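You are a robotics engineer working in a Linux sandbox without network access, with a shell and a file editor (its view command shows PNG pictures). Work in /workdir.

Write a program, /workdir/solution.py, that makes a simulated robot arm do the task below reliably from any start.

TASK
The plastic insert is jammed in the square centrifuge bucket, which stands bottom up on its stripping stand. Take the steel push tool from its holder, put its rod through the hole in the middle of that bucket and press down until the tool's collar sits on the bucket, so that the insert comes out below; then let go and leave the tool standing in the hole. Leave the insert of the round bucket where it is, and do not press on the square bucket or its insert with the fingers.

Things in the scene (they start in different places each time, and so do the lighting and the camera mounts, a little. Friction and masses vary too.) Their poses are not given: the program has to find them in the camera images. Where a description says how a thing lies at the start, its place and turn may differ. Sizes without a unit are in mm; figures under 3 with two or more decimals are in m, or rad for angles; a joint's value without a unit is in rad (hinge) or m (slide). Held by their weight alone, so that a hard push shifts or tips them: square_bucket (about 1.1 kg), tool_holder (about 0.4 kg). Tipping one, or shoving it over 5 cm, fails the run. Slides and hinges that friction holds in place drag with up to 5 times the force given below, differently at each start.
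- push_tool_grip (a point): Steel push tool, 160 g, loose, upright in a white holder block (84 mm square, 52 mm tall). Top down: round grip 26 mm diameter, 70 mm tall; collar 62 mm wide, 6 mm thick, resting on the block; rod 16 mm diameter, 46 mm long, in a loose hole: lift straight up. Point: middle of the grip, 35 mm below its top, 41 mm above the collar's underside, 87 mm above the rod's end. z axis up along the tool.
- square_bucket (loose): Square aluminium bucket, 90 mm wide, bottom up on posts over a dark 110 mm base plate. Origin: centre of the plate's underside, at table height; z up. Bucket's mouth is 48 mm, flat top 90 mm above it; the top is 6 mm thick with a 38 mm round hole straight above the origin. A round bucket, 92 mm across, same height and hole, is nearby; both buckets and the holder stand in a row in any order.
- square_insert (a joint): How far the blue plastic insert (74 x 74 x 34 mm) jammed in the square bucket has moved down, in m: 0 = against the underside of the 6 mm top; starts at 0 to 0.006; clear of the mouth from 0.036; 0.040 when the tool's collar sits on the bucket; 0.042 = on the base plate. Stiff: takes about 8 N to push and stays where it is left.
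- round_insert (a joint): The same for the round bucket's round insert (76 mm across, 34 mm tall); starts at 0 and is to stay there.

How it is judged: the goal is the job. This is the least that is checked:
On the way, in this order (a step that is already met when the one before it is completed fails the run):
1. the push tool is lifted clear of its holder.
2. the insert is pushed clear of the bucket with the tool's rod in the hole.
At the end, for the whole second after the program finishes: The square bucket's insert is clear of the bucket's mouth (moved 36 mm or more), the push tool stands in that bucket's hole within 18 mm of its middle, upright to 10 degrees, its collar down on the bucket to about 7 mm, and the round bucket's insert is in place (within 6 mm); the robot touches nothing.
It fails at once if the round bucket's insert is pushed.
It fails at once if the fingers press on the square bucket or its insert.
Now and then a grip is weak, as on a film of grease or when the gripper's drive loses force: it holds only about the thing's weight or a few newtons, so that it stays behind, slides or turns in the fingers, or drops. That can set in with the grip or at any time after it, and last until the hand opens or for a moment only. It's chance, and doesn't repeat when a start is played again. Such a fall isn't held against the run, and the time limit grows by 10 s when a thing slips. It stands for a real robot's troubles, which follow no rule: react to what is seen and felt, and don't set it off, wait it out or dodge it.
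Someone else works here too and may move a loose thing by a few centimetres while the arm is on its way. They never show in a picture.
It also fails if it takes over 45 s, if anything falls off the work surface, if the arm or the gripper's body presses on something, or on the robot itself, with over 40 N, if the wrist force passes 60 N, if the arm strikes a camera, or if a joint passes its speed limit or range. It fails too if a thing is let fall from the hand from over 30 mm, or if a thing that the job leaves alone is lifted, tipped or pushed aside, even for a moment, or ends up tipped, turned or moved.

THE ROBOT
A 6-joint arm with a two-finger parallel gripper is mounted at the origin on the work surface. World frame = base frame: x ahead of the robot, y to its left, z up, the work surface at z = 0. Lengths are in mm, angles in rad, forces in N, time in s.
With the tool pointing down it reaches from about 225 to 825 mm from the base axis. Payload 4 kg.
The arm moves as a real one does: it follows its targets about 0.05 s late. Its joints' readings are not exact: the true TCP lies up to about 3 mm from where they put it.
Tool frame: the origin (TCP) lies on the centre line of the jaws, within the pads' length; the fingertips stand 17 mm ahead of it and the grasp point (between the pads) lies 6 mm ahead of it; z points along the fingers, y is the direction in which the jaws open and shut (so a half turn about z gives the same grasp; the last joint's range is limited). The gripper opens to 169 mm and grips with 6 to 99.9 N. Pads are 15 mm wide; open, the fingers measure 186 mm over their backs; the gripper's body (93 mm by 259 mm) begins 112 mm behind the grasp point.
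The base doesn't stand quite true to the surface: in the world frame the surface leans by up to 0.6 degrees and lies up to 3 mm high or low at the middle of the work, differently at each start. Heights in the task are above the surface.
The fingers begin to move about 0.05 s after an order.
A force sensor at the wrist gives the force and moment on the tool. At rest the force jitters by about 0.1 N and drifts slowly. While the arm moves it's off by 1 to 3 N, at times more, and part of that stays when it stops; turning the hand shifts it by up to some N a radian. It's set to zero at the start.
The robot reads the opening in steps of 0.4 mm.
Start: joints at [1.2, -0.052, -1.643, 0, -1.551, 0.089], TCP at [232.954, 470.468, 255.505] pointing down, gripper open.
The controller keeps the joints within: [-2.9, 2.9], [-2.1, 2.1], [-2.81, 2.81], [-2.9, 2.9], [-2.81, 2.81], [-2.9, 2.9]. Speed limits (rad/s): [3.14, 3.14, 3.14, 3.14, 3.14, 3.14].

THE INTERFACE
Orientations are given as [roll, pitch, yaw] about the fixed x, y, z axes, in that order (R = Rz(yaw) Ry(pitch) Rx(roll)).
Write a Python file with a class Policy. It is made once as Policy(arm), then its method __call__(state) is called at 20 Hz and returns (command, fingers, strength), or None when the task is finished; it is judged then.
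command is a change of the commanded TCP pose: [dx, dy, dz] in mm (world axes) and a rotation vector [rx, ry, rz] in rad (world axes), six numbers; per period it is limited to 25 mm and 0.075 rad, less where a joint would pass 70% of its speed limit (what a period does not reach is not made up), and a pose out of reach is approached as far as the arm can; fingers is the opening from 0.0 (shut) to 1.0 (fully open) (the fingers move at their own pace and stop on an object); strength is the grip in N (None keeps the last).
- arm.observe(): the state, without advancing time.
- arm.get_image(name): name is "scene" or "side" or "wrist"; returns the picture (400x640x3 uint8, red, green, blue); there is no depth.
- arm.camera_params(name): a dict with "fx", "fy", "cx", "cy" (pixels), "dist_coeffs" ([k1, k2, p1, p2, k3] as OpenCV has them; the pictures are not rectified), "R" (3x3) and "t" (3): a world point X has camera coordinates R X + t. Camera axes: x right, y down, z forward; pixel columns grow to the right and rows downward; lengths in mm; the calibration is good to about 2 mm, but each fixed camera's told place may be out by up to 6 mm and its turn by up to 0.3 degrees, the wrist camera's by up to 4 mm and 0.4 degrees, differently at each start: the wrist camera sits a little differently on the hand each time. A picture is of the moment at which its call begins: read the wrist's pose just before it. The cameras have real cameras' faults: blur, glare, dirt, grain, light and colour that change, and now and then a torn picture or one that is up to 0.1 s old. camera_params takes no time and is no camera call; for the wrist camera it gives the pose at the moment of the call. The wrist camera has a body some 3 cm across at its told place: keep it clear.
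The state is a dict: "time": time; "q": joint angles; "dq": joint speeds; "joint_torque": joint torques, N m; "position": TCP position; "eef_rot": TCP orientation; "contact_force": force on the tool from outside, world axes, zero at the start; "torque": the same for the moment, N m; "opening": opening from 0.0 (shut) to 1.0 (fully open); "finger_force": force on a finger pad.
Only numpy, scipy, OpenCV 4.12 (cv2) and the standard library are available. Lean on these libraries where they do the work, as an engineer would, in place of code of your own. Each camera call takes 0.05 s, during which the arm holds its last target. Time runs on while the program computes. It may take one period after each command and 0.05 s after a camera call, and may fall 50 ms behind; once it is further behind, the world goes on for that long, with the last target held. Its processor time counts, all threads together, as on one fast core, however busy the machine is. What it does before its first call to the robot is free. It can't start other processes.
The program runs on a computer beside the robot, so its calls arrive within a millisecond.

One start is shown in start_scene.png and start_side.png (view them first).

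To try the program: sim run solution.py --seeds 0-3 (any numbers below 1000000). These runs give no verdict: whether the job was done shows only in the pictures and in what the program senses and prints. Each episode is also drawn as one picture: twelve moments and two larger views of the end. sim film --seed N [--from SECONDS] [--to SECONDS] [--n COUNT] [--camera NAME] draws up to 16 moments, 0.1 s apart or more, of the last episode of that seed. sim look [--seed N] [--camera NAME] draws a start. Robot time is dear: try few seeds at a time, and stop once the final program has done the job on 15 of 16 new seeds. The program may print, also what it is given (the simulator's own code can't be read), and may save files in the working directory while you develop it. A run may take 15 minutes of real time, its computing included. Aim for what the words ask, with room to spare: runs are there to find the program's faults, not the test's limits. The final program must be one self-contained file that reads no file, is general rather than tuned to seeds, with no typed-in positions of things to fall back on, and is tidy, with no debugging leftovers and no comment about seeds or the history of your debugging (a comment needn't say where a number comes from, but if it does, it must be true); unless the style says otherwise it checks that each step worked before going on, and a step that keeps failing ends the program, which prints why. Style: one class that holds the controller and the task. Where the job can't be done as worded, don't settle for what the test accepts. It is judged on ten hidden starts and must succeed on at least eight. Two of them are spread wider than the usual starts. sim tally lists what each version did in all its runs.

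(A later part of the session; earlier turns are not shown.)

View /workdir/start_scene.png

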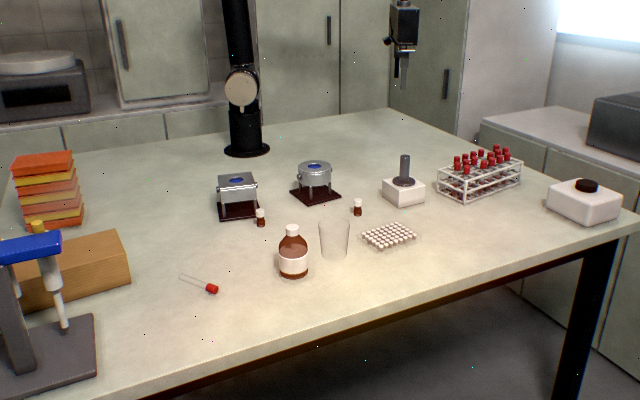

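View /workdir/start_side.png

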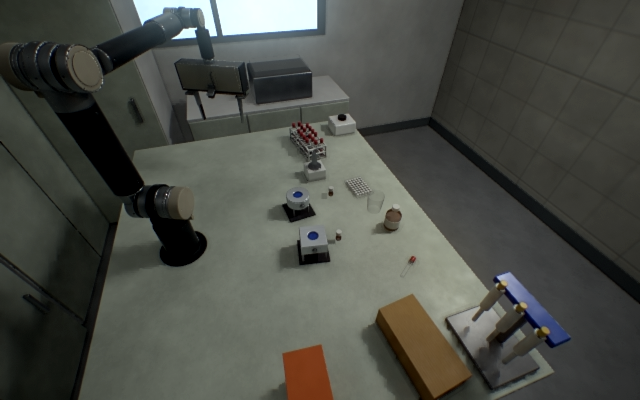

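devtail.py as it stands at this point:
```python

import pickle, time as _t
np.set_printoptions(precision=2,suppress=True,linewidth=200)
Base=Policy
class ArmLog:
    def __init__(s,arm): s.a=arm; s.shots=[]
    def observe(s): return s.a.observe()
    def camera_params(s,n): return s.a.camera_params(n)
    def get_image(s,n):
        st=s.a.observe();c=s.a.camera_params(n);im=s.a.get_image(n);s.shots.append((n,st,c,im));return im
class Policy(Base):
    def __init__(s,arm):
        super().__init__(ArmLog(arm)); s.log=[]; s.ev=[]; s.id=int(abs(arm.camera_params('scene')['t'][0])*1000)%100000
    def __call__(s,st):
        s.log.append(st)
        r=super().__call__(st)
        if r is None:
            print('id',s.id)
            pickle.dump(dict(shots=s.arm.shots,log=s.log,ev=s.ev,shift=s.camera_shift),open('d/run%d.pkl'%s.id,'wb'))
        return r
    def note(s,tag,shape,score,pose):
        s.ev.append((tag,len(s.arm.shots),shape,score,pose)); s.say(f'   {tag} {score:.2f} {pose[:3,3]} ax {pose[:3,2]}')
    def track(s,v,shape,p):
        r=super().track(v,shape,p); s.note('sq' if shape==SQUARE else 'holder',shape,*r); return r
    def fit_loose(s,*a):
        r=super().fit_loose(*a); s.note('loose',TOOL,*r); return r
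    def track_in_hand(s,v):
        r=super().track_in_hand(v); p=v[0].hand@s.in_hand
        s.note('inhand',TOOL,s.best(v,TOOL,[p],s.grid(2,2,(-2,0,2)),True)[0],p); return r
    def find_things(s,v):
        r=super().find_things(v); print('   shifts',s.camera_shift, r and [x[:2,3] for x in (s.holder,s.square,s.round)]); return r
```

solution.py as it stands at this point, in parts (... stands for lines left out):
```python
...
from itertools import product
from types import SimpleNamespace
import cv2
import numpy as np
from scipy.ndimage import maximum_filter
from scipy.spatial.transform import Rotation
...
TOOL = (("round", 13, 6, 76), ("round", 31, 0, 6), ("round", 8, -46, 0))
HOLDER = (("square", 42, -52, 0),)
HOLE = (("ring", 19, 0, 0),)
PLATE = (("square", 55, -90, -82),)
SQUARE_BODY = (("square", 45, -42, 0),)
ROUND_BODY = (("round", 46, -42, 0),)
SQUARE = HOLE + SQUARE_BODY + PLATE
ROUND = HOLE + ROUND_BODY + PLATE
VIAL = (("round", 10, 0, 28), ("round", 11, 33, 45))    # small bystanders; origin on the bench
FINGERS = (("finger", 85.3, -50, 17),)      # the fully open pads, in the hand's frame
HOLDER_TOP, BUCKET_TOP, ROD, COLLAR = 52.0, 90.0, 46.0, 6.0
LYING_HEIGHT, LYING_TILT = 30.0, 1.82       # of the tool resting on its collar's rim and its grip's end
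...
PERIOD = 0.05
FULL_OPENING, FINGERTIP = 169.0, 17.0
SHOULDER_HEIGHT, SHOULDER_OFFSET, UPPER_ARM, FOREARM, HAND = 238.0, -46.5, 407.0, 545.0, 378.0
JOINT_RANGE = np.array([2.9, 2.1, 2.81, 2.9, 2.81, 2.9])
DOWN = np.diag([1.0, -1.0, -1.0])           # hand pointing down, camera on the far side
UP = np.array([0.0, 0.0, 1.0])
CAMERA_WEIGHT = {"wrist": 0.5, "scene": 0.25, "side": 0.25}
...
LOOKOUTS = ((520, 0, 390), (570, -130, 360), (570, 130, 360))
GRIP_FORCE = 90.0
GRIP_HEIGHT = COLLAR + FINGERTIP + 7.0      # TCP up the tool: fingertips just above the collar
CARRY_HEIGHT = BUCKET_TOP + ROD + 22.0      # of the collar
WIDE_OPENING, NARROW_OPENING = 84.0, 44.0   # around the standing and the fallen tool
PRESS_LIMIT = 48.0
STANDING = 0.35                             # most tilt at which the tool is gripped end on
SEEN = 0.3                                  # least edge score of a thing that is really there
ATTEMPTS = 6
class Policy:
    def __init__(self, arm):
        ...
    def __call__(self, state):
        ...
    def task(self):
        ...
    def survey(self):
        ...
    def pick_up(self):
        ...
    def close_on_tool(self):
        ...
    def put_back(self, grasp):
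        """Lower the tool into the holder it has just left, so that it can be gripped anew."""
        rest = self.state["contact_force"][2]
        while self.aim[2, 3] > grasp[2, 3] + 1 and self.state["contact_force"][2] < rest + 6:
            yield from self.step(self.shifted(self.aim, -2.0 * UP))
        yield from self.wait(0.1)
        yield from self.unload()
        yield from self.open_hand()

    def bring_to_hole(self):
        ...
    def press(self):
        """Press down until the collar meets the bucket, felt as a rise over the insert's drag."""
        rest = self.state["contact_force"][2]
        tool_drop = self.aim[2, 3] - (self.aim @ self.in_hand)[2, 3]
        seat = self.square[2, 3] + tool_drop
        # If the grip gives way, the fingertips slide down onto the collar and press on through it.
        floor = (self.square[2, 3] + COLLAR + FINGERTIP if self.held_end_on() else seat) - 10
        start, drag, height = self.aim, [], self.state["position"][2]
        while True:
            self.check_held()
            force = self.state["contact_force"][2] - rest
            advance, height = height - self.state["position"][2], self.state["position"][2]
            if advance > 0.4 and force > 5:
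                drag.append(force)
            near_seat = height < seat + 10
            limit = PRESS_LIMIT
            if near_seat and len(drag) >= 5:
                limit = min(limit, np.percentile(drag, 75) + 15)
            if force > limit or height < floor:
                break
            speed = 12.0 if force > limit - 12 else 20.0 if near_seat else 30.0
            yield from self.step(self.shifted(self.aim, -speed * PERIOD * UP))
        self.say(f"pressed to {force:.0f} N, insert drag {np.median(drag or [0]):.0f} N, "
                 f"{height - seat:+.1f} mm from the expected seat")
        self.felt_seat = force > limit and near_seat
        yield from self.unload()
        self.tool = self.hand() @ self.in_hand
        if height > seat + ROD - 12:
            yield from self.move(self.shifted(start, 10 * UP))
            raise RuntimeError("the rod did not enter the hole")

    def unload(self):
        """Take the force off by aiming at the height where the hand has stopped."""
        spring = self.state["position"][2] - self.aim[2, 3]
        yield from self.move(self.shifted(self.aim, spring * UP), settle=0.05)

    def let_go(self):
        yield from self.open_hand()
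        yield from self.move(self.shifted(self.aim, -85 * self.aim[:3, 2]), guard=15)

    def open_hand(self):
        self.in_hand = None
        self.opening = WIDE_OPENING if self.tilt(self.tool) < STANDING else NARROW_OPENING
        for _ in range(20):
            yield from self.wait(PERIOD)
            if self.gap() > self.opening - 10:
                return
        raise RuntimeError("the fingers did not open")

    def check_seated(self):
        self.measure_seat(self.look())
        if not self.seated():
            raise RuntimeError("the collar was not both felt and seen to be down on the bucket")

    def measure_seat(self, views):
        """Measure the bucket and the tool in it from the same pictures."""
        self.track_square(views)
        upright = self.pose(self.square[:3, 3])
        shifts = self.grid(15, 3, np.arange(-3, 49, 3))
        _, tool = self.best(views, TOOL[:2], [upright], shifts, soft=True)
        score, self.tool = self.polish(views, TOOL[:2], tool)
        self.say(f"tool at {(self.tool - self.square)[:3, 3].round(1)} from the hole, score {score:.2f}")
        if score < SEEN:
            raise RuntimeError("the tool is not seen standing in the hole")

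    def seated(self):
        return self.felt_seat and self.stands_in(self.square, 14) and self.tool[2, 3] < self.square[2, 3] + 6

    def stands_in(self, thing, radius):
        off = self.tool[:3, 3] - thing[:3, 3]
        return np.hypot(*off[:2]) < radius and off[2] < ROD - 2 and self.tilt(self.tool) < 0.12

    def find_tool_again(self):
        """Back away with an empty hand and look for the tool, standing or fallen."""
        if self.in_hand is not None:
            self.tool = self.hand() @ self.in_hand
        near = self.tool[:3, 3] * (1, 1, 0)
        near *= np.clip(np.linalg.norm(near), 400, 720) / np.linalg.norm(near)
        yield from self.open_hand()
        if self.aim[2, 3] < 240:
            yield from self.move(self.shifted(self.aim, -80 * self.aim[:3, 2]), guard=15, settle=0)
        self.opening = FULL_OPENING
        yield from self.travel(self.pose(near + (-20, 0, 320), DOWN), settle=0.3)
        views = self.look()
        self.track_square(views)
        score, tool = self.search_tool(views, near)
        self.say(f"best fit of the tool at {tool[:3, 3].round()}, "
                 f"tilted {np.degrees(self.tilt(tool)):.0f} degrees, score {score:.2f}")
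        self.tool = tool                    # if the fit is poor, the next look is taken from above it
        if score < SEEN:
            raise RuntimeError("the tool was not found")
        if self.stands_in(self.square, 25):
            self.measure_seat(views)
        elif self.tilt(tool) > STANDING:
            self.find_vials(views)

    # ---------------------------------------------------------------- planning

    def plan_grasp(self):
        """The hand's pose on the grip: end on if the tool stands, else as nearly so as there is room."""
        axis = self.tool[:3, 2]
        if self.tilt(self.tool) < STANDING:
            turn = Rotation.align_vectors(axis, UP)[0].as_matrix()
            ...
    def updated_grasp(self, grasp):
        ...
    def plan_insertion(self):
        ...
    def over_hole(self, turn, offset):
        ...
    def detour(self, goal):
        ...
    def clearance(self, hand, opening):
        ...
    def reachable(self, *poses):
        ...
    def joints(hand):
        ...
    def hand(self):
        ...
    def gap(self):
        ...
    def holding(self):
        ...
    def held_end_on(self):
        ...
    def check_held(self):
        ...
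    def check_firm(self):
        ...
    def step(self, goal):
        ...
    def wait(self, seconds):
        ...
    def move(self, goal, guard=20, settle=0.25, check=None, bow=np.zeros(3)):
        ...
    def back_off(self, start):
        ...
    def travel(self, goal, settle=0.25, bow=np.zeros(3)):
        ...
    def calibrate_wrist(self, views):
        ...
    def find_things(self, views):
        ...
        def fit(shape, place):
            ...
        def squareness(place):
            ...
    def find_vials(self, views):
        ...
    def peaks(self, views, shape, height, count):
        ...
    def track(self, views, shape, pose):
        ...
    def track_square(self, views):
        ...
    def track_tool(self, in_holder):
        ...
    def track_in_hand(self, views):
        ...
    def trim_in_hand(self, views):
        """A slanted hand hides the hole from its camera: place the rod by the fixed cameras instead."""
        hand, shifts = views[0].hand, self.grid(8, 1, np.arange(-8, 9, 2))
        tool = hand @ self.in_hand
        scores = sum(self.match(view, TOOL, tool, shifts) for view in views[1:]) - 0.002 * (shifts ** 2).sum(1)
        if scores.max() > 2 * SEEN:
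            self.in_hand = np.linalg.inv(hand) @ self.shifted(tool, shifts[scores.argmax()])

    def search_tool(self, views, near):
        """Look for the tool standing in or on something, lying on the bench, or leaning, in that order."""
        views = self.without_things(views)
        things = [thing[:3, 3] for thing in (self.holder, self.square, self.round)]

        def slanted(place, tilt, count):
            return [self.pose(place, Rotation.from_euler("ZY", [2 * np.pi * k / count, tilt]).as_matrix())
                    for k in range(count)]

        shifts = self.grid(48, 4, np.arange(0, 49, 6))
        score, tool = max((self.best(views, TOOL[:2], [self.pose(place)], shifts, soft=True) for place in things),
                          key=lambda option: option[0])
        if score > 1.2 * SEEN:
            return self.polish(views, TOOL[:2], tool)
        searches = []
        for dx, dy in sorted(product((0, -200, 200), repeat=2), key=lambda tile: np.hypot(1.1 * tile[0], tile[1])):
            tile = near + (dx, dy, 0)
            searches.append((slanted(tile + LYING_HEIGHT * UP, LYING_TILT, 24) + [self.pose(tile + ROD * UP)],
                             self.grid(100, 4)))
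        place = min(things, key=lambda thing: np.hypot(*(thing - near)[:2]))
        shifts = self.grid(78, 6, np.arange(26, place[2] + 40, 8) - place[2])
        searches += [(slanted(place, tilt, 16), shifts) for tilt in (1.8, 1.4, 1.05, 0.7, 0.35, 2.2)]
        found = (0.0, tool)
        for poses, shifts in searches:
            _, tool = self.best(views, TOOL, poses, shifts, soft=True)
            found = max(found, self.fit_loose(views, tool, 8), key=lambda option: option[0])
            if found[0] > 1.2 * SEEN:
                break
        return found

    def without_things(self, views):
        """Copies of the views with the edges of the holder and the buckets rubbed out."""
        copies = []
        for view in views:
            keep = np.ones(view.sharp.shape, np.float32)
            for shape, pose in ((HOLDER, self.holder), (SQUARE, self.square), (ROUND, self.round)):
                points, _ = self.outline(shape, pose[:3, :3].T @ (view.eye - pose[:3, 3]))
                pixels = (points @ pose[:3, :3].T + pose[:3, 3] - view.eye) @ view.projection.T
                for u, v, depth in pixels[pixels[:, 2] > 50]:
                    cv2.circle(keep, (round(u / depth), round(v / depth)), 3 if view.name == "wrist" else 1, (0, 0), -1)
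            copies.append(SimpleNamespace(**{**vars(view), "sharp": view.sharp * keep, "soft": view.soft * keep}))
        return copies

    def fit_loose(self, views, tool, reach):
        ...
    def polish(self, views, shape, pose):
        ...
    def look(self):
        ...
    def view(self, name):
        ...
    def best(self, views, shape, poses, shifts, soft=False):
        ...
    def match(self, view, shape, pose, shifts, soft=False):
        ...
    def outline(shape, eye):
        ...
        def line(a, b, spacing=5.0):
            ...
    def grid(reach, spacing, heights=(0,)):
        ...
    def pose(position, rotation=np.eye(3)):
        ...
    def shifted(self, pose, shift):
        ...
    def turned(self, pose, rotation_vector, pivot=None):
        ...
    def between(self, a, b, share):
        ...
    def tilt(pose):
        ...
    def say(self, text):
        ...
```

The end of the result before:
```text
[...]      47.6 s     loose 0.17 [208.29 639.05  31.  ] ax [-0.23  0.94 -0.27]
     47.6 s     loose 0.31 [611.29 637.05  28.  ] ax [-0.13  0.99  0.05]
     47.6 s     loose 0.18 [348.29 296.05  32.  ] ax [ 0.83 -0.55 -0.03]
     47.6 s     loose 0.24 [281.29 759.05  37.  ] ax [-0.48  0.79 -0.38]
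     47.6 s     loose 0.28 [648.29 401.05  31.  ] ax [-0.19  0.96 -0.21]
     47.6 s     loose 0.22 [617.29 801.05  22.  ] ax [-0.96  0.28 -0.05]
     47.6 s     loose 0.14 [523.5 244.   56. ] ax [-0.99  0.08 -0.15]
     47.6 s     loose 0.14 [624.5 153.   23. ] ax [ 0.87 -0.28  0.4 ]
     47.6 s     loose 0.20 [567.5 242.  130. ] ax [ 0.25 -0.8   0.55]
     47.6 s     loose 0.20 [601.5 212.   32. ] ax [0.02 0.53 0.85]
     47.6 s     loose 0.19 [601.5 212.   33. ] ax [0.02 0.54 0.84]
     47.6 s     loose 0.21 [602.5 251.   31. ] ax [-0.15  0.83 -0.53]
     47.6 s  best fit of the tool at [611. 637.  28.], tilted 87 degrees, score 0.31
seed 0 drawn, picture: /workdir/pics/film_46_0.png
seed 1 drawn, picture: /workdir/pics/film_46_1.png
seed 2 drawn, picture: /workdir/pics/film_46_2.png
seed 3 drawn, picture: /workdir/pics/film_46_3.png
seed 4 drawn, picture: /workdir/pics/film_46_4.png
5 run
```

```bash
cd /workdir; python3 -c "
import pickle,numpy as np
np.set_printoptions(precision=1,suppress=True)
for s in pickle.load(open('d/run32460.pkl','rb'))['log']:
    if 11.2<s['time']<12.4: print(round(s['time'],2),s['position'],s['contact_force'],round(s['opening']*169,1),round(s['finger_force'],1))
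"; sim film --seed 4 --from 12 --to 15 --n 12 --camera side; sim film --seed 4 --from 14.3 --to 14.5 --n 1 --camera wrist
```

```text
11.23 [604.  194.3 112.9] [-1.9 -0.4 13.2] 26.7 7.5
11.28 [604.1 194.3 112.9] [-3.1 -0.8 19.1] 26.7 9.3
11.33 [604.3 194.3 112.8] [-3.5 -1.9 20.8] 26.7 10.4
11.38 [604.4 194.3 112.8] [-4.  -2.2 22.8] 26.7 11.4
11.43 [604.6 194.4 112.7] [-4.3 -1.9 24.9] 26.7 12.3
11.48 [604.9 194.4 112.7] [-4.4 -2.3 26.7] 26.7 13.3
11.53 [605.  194.4 112.8] [-4.1 -2.2 26.7] 26.7 13.4
11.58 [605.  194.4 112.7] [-3.2 -2.1 23.4] 26.7 11.9
11.63 [604.9 194.4 112.9] [-0.3 -0.7 14. ] 26.7 7.0
11.68 [604.9 194.4 112.9] [-0.1 -1.   9.9] 26.7 5.0
11.73 [604.9 194.4 112.9] [ 0.  -1.   9.5] 26.7 4.7
11.78 [604.9 194.4 112.9] [ 0.2 -0.9  9.5] 26.7 4.7
11.83 [604.5 193.7 112.9] [ 0.3 -2.1 10.3] 32.2 5.0
11.88 [604.  191.8 113. ] [-1.  -4.3 11.3] 42.1 5.8
11.93 [604.7 190.1 113.2] [ 1.  -3.1  9.5] 54.1 4.2
11.98 [604.8 188.8 113.4] [-0.8 -8.  11.1] 66.2 5.0
12.03 [604.7 189.2 113.4] [ 1.  -3.1 11.6] 77.2 5.7
12.08 [604.1 190.8 113.2] [ 0.7 -2.9  9.2] 81.6 4.9
12.13 [603.8 191.3 113.4] [ 0.1 -0.3 -1.5] 83.0 0.0
12.18 [602.8 191.6 115.6] [ 0.4  0.1 -3.2] 83.8 0.0
12.23 [601.5 191.5 121.8] [ 1.  -1.1 -2.2] 83.8 0.0
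12.28 [601.  191.7 131.1] [-1.3 -1.3 -0.3] 84.1 0.0
12.33 [601.7 192.4 141.8] [ 0.6 -0.2 -0. ] 84.1 0.0
12.38 [602.5 193.4 152.8] [-0.5 -0.1  0.4] 84.1 0.0
picture: /workdir/pics/part_1_4.png
picture: /workdir/pics/part_2_4.png
```

View /workdir/pics/part_1_4.png

View /workdir/pics/part_2_4.png

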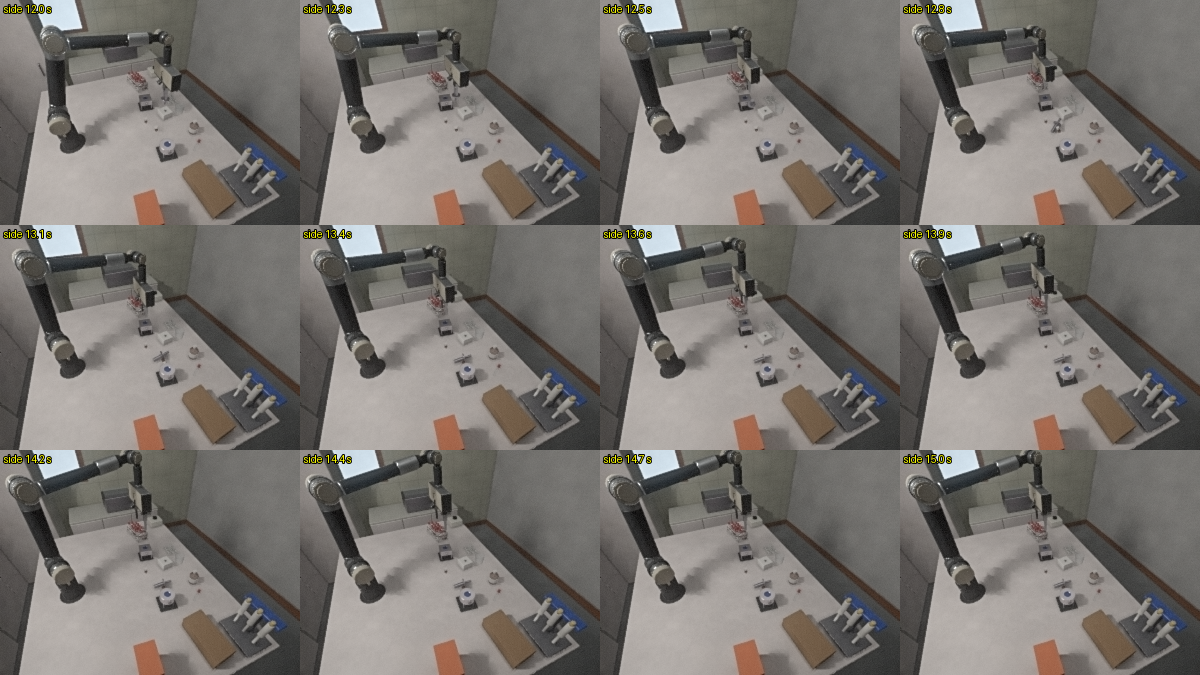

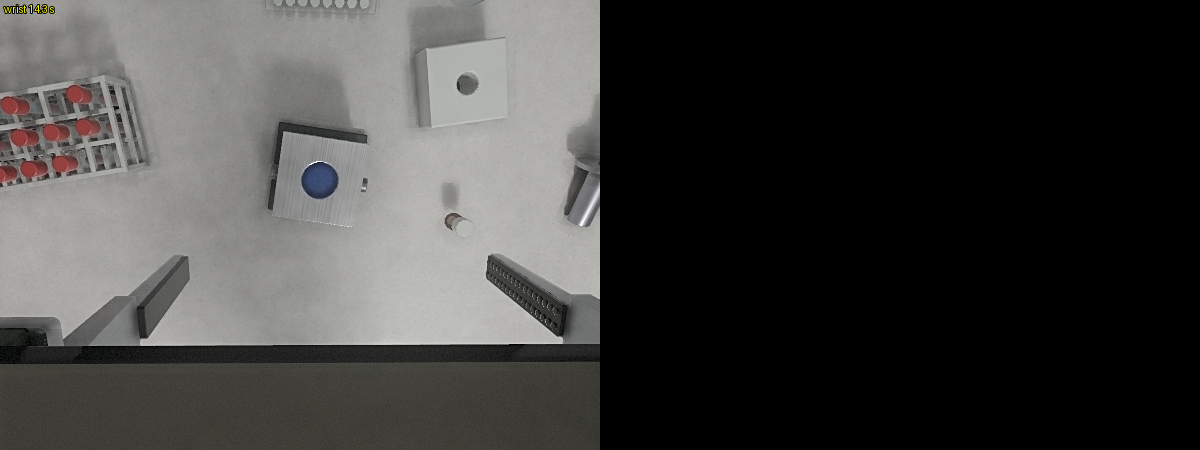

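```bash
cd /workdir; python3 - <<'E'
s=open('solution.py').read()
def rep(a,b):
    global s
    assert s.count(a)==1,(s.count(a),a)
    s=s.replace(a,b)
def between(a,b,new):
    global s
    i=s.index(a);j=s.index(b,i);s=s[:i]+new+s[j:]
between('    def unload(','    def let_go','''    def unload(self, rest):
        """Rise until the force is off and a little more, so that opening the fingers drags nothing."""
        for _ in range(40):
            load = self.state["contact_force"][2] - rest
            if load < 3:
                break
            yield from self.step(self.shifted(self.aim, np.clip(load / 15, 0.5, 2.0) * UP))
        yield from self.step(self.shifted(self.aim, 1.0 * UP))
        yield from self.wait(0.15)

''')
s=s.replace('self.unload()','self.unload(rest)')
between('    def find_tool_again','    # ---------------------------------------------------------------- planning','''    def find_tool_again(self):
        """Back away with an empty hand and look for the tool: first close by, then all over the bench."""
        if self.in_hand is not None:
            self.tool = self.hand() @ self.in_hand
        yield from self.open_hand()
        if self.aim[2, 3] < 240:
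            yield from self.move(self.shifted(self.aim, -80 * self.aim[:3, 2]), guard=15, settle=0)
        self.opening = FULL_OPENING
        for thing in (self.holder, self.square):
            if np.hypot(*(self.tool - thing)[:2, 3]) < 50:
                yield from self.travel(self.pose(thing[:3, 3] * (1, 1, 0) + (-20, 0, 280), DOWN))
                if self.find_standing(self.look()):
                    return
        yield from self.travel(self.survey_views[0].hand, settle=0.5)
        views = self.look()
        if self.find_standing(views):
            return
        score, tool = self.find_fallen(views)
        if score < SEEN:
            raise RuntimeError("the tool was not found")
        self.say(f"the tool lies at {tool[:3, 3].round()}, tilted {np.degrees(self.tilt(tool)):.0f} degrees")
        self.tool = tool
        self.find_vials(views)

''')
between('    def search_tool','    def without_things','''    def find_standing(self, views):
        """Look for the tool upright in or on the holder or a bucket; True if it is there."""
        self.track_square(views)
        bare, shifts = self.without_things(views), self.grid(48, 3, np.arange(0, 49, 6))
        _, tool = max((self.best(bare, TOOL[:2], [self.pose(thing[:3, 3])], shifts, soft=True)
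                       for thing in (self.holder, self.square, self.round)), key=lambda fit: fit[0])
        score, tool = self.polish(bare, TOOL[:2], tool)
        if score < 1.1 * SEEN:
            return False
        self.tool = tool
        return True

    def find_fallen(self, views):
        """Fit the tool, lying or leaning, where the pictures have changed most since the survey."""
        views = self.without_things(views)
        places = self.grid(560, 8) + (560, 0, LYING_HEIGHT)
        change = 0
        for view, before in zip(views, self.survey_views):
            new = (view.sharp * before.soft).sum(2) < 0.25 * np.linalg.norm(view.sharp, axis=2)
            view.sharp, view.soft = view.sharp * new[..., None], view.soft * new[..., None]
            strong = (np.linalg.norm(view.sharp, axis=2) > 0.7).astype(np.float32)
            density = cv2.GaussianBlur(strong, (0, 0), 18 if view.name == "wrist" else 8)
            u, v, depth = ((places - view.eye) @ view.projection.T).T.astype(np.float32)
            change = change + np.sqrt(cv2.remap(density, u / depth, v / depth, cv2.INTER_LINEAR))
        change = change.reshape(141, 141)
        cells = np.flatnonzero(change == maximum_filter(change, 15))
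        spots = places[cells[np.argsort(-change.ravel()[cells])[:4]]]

        def slanted(spot, tilt, count):
            return [self.pose(spot, Rotation.from_euler("ZY", [2 * np.pi * k / count, tilt]).as_matrix())
                    for k in range(count)]

        searches = [(slanted(spot, LYING_TILT, 24) + [self.pose((*spot[:2], ROD))], self.grid(72, 4))
                    for spot in spots]
        searches += [(slanted(spot, tilt, 16), self.grid(60, 6, np.arange(0, 105, 8)))
                     for spot in spots[:2] for tilt in (1.8, 1.4, 1.05, 0.7, 0.35, 2.2)]
        fits = []
        for poses, shifts in searches:
            fits.append(self.fit_loose(views, self.best(views, TOOL, poses, shifts, soft=True)[1], 8))
            if fits[-1][0] > 1.15 * SEEN:
                break
        return max(fits, key=lambda fit: fit[0])

''')
between('    def check_seated','    def seated','''    def check_seated(self):
        """Measure the bucket and the tool in it from the same pictures."""
        views = self.look()
        self.track_square(views)
        shifts = self.grid(15, 3, np.arange(-3, 49, 3))
        _, tool = self.best(views, TOOL[:2], [self.pose(self.square[:3, 3])], shifts, soft=True)
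        score, self.tool = self.polish(views, TOOL[:2], tool)
        if score < SEEN:
            raise RuntimeError("the tool is not seen standing in the hole")
        self.say(f"the collar is at {(self.tool - self.square)[:3, 3].round(1)} mm from the hole")
        if not self.seated():
            raise RuntimeError("the collar was not both felt and seen to be down on the bucket")

''')
open('solution.py','w').write(s)
E
sed -i 's/    def find_things(s,v):/    def polish(s,v,shape,p):\n        r=super().polish(v,shape,p)\n        if shape==TOOL[:2]: s.note("upright",shape,*r)\n        return r\n&/' devtail.py
(cat solution.py devtail.py; echo "MODES={7445:'drop',14502:'slide',32460:'press',2326:'miss',89075:'drop',3834:'drop',21078:'drop',84457:'drop'}"; cat inj2.py) > devi.py;  sim run devi.py --seeds 0,2,3,4,5,7,8 | grep -v -e '^ *printed' -e shifts -e holder -e inhand| cut -c1-230
```

```text
seed 0: stopped at 17.98 s: the arm or the gripper's body pressed on something with over 40 N (17.98 s, 1.18 s of it while the program computed)
  peaks (forces smoothed over 0.04 s; joint_speed as a share of its limit): {'wrist_N': 41.96, 'joint_speed': 0.36}
      7.6 s  attempt 1: the tool slipped out of the fingers
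      9.1 s     sq 0.90 [556.5 -10.5  92. ] ax [0. 0. 1.]
      9.1 s     upright 0.15 [552.  192.5  68. ] ax [0. 0. 1.]
     10.5 s     sq 0.88 [557.   -9.5  91. ] ax [0. 0. 1.]
     10.5 s     upright 0.12 [522.5 208.5  64. ] ax [0. 0. 1.]
     10.5 s     loose 0.45 [600.  64.  30.] ax [ 0.89 -0.38 -0.24]
     10.5 s  the tool lies at [600.  64.  30.], tilted 104 degrees
     13.0 s     loose 0.50 [602.  61.  34.] ax [ 0.89 -0.37 -0.26]
     14.0 s     loose 0.34 [602.  60.  34.] ax [ 0.88 -0.37 -0.3 ]
seed 2: ran (14.83 s, 0.43 s of it while the program computed)
  peaks (forces smoothed over 0.04 s; joint_speed as a share of its limit): {'wrist_N': 26.8, 'joint_speed': 0.32}; upsets: ['square_bucket was moved 19 mm at 7.2 s']
      7.7 s     sq 0.74 [603.5 195.   91. ] ax [0. 0. 1.]
      8.4 s     sq 0.79 [603.5 195.   91. ] ax [0. 0. 1.]
     11.5 s  pressed to 28 N, insert drag 11 N, -9.0 mm from the expected seat
     13.4 s     sq 0.75 [603.5 194.5  91. ] ax [0. 0. 1.]
     13.4 s     upright 0.60 [603.5 194.   90. ] ax [0. 0. 1.]
     13.4 s  the collar is at [ 0.  -0.5 -1. ] mm from the hole
     13.4 s  done: the insert is out and the tool stands in the hole
    id 32460
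seed 3: ran (19.32 s, 0.42 s of it while the program computed)
  peaks (forces smoothed over 0.04 s; joint_speed as a share of its limit): {'wrist_N': 46.39, 'joint_speed': 0.32}; upsets: ['square_bucket was moved 25 mm at 7.5 s']
      8.4 s     sq 0.78 [ 521. -277.   89.] ax [0. 0. 1.]
      9.1 s     sq 0.79 [ 521.  -277.5   89. ] ax [0. 0. 1.]
     11.0 s  pressed to 48 N, insert drag 0 N, +41.4 mm from the expected seat
     12.4 s  attempt 1: the rod did not enter the hole
     13.0 s     sq 0.79 [ 521.  -277.5   89. ] ax [0. 0. 1.]
     16.1 s  pressed to 27 N, insert drag 12 N, -4.3 mm from the expected seat
     17.9 s     sq 0.77 [ 521.  -277.5   90. ] ax [0. 0. 1.]
     17.9 s     upright 0.77 [ 521.  -275.5   88. ] ax [0. 0. 1.]
     17.9 s  the collar is at [ 0.  2. -2.] mm from the hole
     17.9 s  done: the insert is out and the tool stands in the hole
    id 2326
seed 4: ran (29.64 s, 1.34 s of it while the program computed)
  peaks (forces smoothed over 0.04 s; joint_speed as a share of its limit): {'wrist_N': 25.12, 'joint_speed': 0.34}
      7.5 s  attempt 1: the tool slipped out of the fingers
      9.0 s     sq 0.96 [575.5 165.5  91. ] ax [0. 0. 1.]
      9.0 s     upright 0.12 [651.5  10.5  61. ] ax [0. 0. 1.]
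     10.7 s     sq 0.93 [574. 166.  91.] ax [0. 0. 1.]
     10.7 s     upright 0.10 [673.5  26.5  95. ] ax [0. 0. 1.]
     10.7 s     loose 0.38 [609. -93.  32.] ax [-0.88 -0.42 -0.23]
     10.7 s  the tool lies at [609. -93.  32.], tilted 103 degrees
     15.3 s     loose 0.52 [610. -94.  33.] ax [-0.87 -0.43 -0.25]
     16.4 s     loose 0.30 [612. -93.  31.] ax [-0.86 -0.43 -0.27]
     17.0 s     loose 0.28 [609. -94.  31.] ax [-0.85 -0.42 -0.32]
     17.7 s     loose 0.26 [607. -94.  29.] ax [-0.84 -0.44 -0.3 ]
     22.5 s     sq 0.40 [576.5 165.5  92. ] ax [0. 0. 1.]
     23.2 s     sq 0.39 [576. 166.  92.] ax [0. 0. 1.]
     26.0 s  pressed to 27 N, insert drag 11 N, +6.7 mm from the expected seat
     28.2 s     sq 0.47 [576.  164.5  92. ] ax [0. 0. 1.]
     28.2 s     upright 0.54 [573. 170.  96.] ax [0. 0. 1.]
     28.2 s  the collar is at [-3.   5.5  4. ] mm from the hole
     28.2 s  done: the insert is out and the tool stands in the hole
    id 89075
seed 5: stopped at 45.00 s: out of time (45.0 s, 27.3 s of it while the program computed)
  peaks (forces smoothed over 0.04 s; joint_speed as a share of its limit): {'wrist_N': 4.26, 'joint_speed': 0.32}
      7.6 s  attempt 1: the tool slipped out of the fingers
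      9.1 s     sq 0.85 [547.  -31.5  90. ] ax [0. 0. 1.]
      9.1 s     upright 0.19 [ 434.5 -162.5   46. ] ax [0. 0. 1.]
     10.6 s     sq 0.86 [547.  -31.5  90. ] ax [0. 0. 1.]
     10.6 s     upright 0.19 [ 434.  -162.5   46. ] ax [0. 0. 1.]
     10.6 s     loose 0.28 [ 527. -181.   28.] ax [-0.31 -0.92 -0.23]
     10.6 s     loose 0.10 [ 771. -513.   24.] ax [-0.94 -0.35 -0.01]
     10.6 s     loose 0.03 [643. 434.  28.] ax [-0.98 -0.08 -0.19]
     10.6 s     loose 0.06 [23. -9. 29.] ax [-0.92 -0.37 -0.11]
     10.6 s     loose 0.28 [ 527. -181.   28.] ax [-0.32 -0.92 -0.23]
     10.6 s     loose 0.16 [ 540. -193.   77.] ax [0.42 0.9  0.13]
     10.6 s     loose 0.21 [ 483. -235.   44.] ax [-0.42 -0.79  0.44]
     10.6 s     loose 0.18 [ 528. -224.   40.] ax [0.4  0.49 0.78]
     10.6 s     loose 0.18 [ 533. -170.   48.] ax [ 0.36 -0.12  0.93]
     10.6 s     loose 0.21 [ 519. -201.   28.] ax [ 0.39  0.79 -0.47]
     10.6 s     loose 0.09 [ 748. -526.   49.] ax [ 0.89  0.32 -0.32]
     10.6 s     loose 0.08 [ 758. -520.   38.] ax [-0.91 -0.38  0.19]
     10.6 s     loose 0.13 [ 788. -512.   28.] ax [0.89 0.2  0.4 ]
     10.6 s     loose 0.14 [ 758. -517.   23.] ax [-0.51 -0.32  0.8 ]
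     10.6 s     loose 0.09 [ 724. -535.   53.] ax [-0.34 -0.28  0.9 ]
     10.6 s     loose 0.15 [ 745. -527.   53.] ax [ 0.56  0.3  -0.78]
     10.6 s  attempt 2: the tool was not found
     19.2 s     sq 0.86 [547.  -31.5  90. ] ax [0. 0. 1.]
     19.2 s     upright 0.18 [ 434.  -162.5   46. ] ax [0. 0. 1.]
     20.8 s     sq 0.87 [547.  -31.5  90. ] ax [0. 0. 1.]
     20.8 s     upright 0.19 [ 435.  -162.5   46. ] ax [0. 0. 1.]
     20.8 s     loose 0.27 [ 528. -182.   29.] ax [-0.31 -0.92 -0.23]
     20.8 s     loose 0.10 [ 769. -515.   23.] ax [-0.93 -0.37  0.05]
     20.8 s     loose 0.04 [616. 458.  36.] ax [ 1.   -0.02 -0.07]
     20.8 s     loose 0.07 [ 27. -16.  26.] ax [-0.9  -0.41 -0.15]
     20.8 s     loose 0.27 [ 528. -182.   28.] ax [-0.32 -0.92 -0.23]
     20.8 s     loose 0.15 [ 540. -193.   76.] ax [0.42 0.9  0.13]
     20.8 s     loose 0.22 [ 483. -235.   43.] ax [-0.42 -0.79  0.44]
     20.8 s     loose 0.18 [ 528. -225.   42.] ax [0.4  0.51 0.76]
     20.8 s     loose 0.18 [ 535. -172.   40.] ax [ 0.32 -0.14  0.94]
     20.8 s     loose 0.22 [ 518. -201.   26.] ax [ 0.4   0.8  -0.45]
     20.8 s     loose 0.09 [ 748. -524.   48.] ax [ 0.91  0.29 -0.28]
     20.8 s     loose 0.08 [ 753. -523.   44.] ax [-0.79 -0.41  0.45]
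     20.8 s     loose 0.13 [ 788. -512.   29.] ax [0.91 0.18 0.38]
     20.8 s     loose 0.13 [ 760. -517.   24.] ax [-0.54 -0.33  0.77]
     20.8 s     loose 0.08 [ 724. -537.   54.] ax [-0.35 -0.26  0.9 ]
     20.8 s     loose 0.16 [ 745. -527.   53.] ax [ 0.54  0.29 -0.79]
     20.8 s  attempt 3: the tool was not found
     29.6 s     sq 0.86 [547.  -31.5  90. ] ax [0. 0. 1.]
     29.6 s     upright 0.18 [ 434.  -162.5   46. ] ax [0. 0. 1.]
     31.1 s     sq 0.86 [547.  -31.5  90. ] ax [0. 0. 1.]
     31.1 s     upright 0.19 [ 435.  -162.5   46. ] ax [0. 0. 1.]
     31.1 s     loose 0.28 [ 527. -181.   28.] ax [-0.31 -0.92 -0.23]
     31.1 s     loose 0.09 [ 774. -513.   25.] ax [-0.92 -0.27 -0.29]
     31.1 s     loose 0.03 [643. 433.  29.] ax [-0.97 -0.12 -0.21]
     31.1 s     loose 0.09 [21. -7. 30.] ax [-0.94 -0.34 -0.07]
     31.1 s     loose 0.28 [ 528. -181.   29.] ax [-0.31 -0.92 -0.25]
     31.1 s     loose 0.18 [ 534. -211.   45.] ax [0.37 0.9  0.23]
     31.1 s     loose 0.24 [ 506. -232.   60.] ax [-0.28 -0.89  0.37]
     31.1 s     loose 0.17 [ 528. -223.   41.] ax [0.4  0.49 0.78]
     31.1 s     loose 0.17 [ 535. -172.   40.] ax [ 0.32 -0.14  0.94]
     31.1 s     loose 0.19 [ 540. -195.   50.] ax [-0.37 -0.8  -0.47]
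     31.1 s     loose 0.10 [ 748. -525.   49.] ax [ 0.9   0.31 -0.32]
     31.1 s     loose 0.10 [ 770. -515.   23.] ax [-0.91 -0.4   0.05]
     31.1 s     loose 0.13 [ 789. -512.   28.] ax [0.89 0.2  0.4 ]
     31.1 s     loose 0.14 [ 761. -517.   23.] ax [-0.54 -0.33  0.77]
     31.1 s     loose 0.08 [ 721. -536.   51.] ax [-0.31 -0.25  0.92]
     31.1 s     loose 0.15 [ 745. -526.   53.] ax [ 0.55  0.31 -0.77]
     31.1 s  attempt 4: the tool was not found
     41.1 s     sq 0.85 [547.  -31.5  90. ] ax [0. 0. 1.]
     41.1 s     upright 0.18 [ 434.5 -162.5   46. ] ax [0. 0. 1.]
     42.6 s     sq 0.87 [547.  -31.5  90. ] ax [0. 0. 1.]
     42.6 s     upright 0.19 [ 433.5 -162.    45. ] ax [0. 0. 1.]
     42.6 s     loose 0.27 [ 527. -181.   28.] ax [-0.31 -0.92 -0.23]
     42.6 s     loose 0.10 [ 770. -515.   23.] ax [-0.93 -0.37  0.01]
     42.6 s     loose 0.05 [710. 363.  31.] ax [-0.95 -0.13 -0.28]
     42.6 s     loose 0.09 [ 22. -10.  44.] ax [-0.93 -0.35 -0.09]
     42.6 s     loose 0.27 [ 528. -182.   29.] ax [-0.32 -0.92 -0.23]
     42.6 s     loose 0.18 [ 534. -211.   45.] ax [0.37 0.9  0.23]
     42.6 s     loose 0.24 [ 505. -233.   58.] ax [-0.28 -0.84  0.46]
     42.6 s     loose 0.18 [ 528. -223.   41.] ax [0.4  0.49 0.78]
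     42.6 s     loose 0.20 [ 533. -169.   51.] ax [ 0.36 -0.12  0.93]
     42.6 s     loose 0.22 [ 518. -203.   22.] ax [ 0.39  0.78 -0.49]
     42.6 s     loose 0.10 [ 748. -525.   49.] ax [ 0.88  0.34 -0.32]
     42.6 s     loose 0.07 [ 761. -539.   40.] ax [-0.82 -0.57 -0.01]
     42.6 s     loose 0.13 [ 788. -512.   29.] ax [0.9  0.2  0.38]
     42.6 s     loose 0.14 [ 758. -517.   24.] ax [-0.53 -0.31  0.79]
     42.6 s     loose 0.09 [ 725. -536.   53.] ax [-0.35 -0.26  0.9 ]
     42.6 s     loose 0.15 [ 745. -527.   53.] ax [ 0.54  0.29 -0.79]
     42.6 s  attempt 5: the tool was not found
seed 7: stopped at 45.00 s: out of time (45.0 s, 3.69 s of it while the program computed)
  peaks (forces smoothed over 0.04 s; joint_speed as a share of its limit): {'wrist_N': 8.95, 'joint_speed': 0.33}
      7.7 s  attempt 1: the tool slipped out of the fingers
     10.0 s     sq 0.88 [644. -85.  90.] ax [0. 0. 1.]
     10.0 s     upright 0.15 [456.5 180.   47. ] ax [0. 0. 1.]
     10.0 s     loose 0.44 [588.  53.  29.] ax [ 0.23 -0.94 -0.25]
     10.0 s  the tool lies at [588.  53.  29.], tilted 104 degrees
     13.3 s     loose 0.40 [590.  53.  31.] ax [ 0.23 -0.94 -0.27]
     14.3 s     loose 0.25 [589.  56.  29.] ax [ 0.27 -0.91 -0.3 ]
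     14.9 s     loose 0.23 [587.  58.  30.] ax [ 0.39 -0.83 -0.39]
     14.9 s  attempt 2: the tool is not seen where it was
     18.4 s     sq 0.92 [644. -85.  90.] ax [0. 0. 1.]
     18.4 s     upright 0.15 [456.5 180.   47. ] ax [0. 0. 1.]
     18.4 s     loose 0.46 [588.  53.  29.] ax [ 0.23 -0.94 -0.25]
     18.4 s  the tool lies at [588.  53.  29.], tilted 104 degrees
     21.6 s     loose 0.41 [590.  53.  31.] ax [ 0.23 -0.94 -0.27]
     22.6 s     loose 0.25 [589.  56.  29.] ax [ 0.27 -0.91 -0.3 ]
     23.2 s     loose 0.23 [587.  58.  30.] ax [ 0.39 -0.83 -0.39]
     23.2 s  attempt 3: the tool is not seen where it was
     26.7 s     sq 0.93 [644. -85.  90.] ax [0. 0. 1.]
     26.7 s     upright 0.15 [457. 180.  47.] ax [0. 0. 1.]
     26.7 s     loose 0.46 [588.  53.  29.] ax [ 0.23 -0.94 -0.25]
     26.7 s  the tool lies at [588.  53.  29.], tilted 104 degrees
     29.8 s     loose 0.41 [590.  53.  31.] ax [ 0.23 -0.94 -0.27]
     30.8 s     loose 0.24 [590.  54.  32.] ax [ 0.25 -0.94 -0.25]
     30.8 s  attempt 4: the tool is not seen where it was
     34.3 s     sq 0.93 [644. -85.  90.] ax [0. 0. 1.]
     34.3 s     upright 0.15 [456.5 180.   47. ] ax [0. 0. 1.]
     34.3 s     loose 0.46 [588.  53.  29.] ax [ 0.23 -0.94 -0.25]
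     34.3 s  the tool lies at [588.  53.  29.], tilted 104 degrees
     37.3 s     loose 0.41 [590.  53.  31.] ax [ 0.23 -0.94 -0.27]
     38.3 s     loose 0.25 [589.  56.  29.] ax [ 0.25 -0.92 -0.3 ]
     39.0 s     loose 0.22 [584.  64.  24.] ax [ 0.41 -0.77 -0.48]
     39.0 s  attempt 5: the tool is not seen where it was
     42.4 s     sq 0.93 [644. -85.  90.] ax [0. 0. 1.]
     42.4 s     upright 0.15 [456.5 180.   47. ] ax [0. 0. 1.]
     42.4 s     loose 0.46 [588.  53.  29.] ax [ 0.23 -0.94 -0.25]
     42.4 s  the tool lies at [588.  53.  29.], tilted 104 degrees
seed 8: ran (28.26 s, 1.21 s of it while the program computed)
  peaks (forces smoothed over 0.04 s; joint_speed as a share of its limit): {'wrist_N': 25.94, 'joint_speed': 0.6}; upsets: ['square_bucket was moved 16 mm at 19.6 s']
      7.6 s  attempt 1: the tool slipped out of the fingers
      9.9 s     sq 0.93 [507.  319.5  85. ] ax [0. 0. 1.]
      9.9 s     upright 0.11 [ 609.  -150.5   58. ] ax [0. 0. 1.]
      9.9 s     loose 0.60 [343.  45.  27.] ax [-0.61  0.75 -0.26]
      9.9 s  the tool lies at [343.  45.  27.], tilted 105 degrees
     14.2 s     loose 0.58 [347.  44.  30.] ax [-0.61  0.75 -0.25]
     15.3 s     loose 0.45 [347.  44.  30.] ax [-0.61  0.75 -0.25]
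     20.5 s     sq 0.39 [519.5 331.5  86. ] ax [0. 0. 1.]
     21.1 s     sq 0.38 [518.5 331.5  86. ] ax [0. 0. 1.]
     24.4 s  pressed to 27 N, insert drag 11 N, -0.7 mm from the expected seat
     26.8 s     sq 0.61 [518.5 331.5  87. ] ax [0. 0. 1.]
     26.8 s     upright 0.65 [520.5 331.5  85. ] ax [0. 0. 1.]
     26.8 s  the collar is at [ 2.  0. -2.] mm from the hole
     26.8 s  done: the insert is out and the tool stands in the hole
    id 84457
seed 0 drawn, picture: /workdir/pics/film_53_0.png
seed 2 drawn, picture: /workdir/pics/film_53_2.png
seed 3 drawn, picture: /workdir/pics/film_53_3.png
seed 4 drawn, picture: /workdir/pics/film_53_4.png
seed 5 drawn, picture: /workdir/pics/film_53_5.png
seed 7 drawn, picture: /workdir/pics/film_53_7.png
seed 8 drawn, picture: /workdir/pics/film_53_8.png
7 run
```

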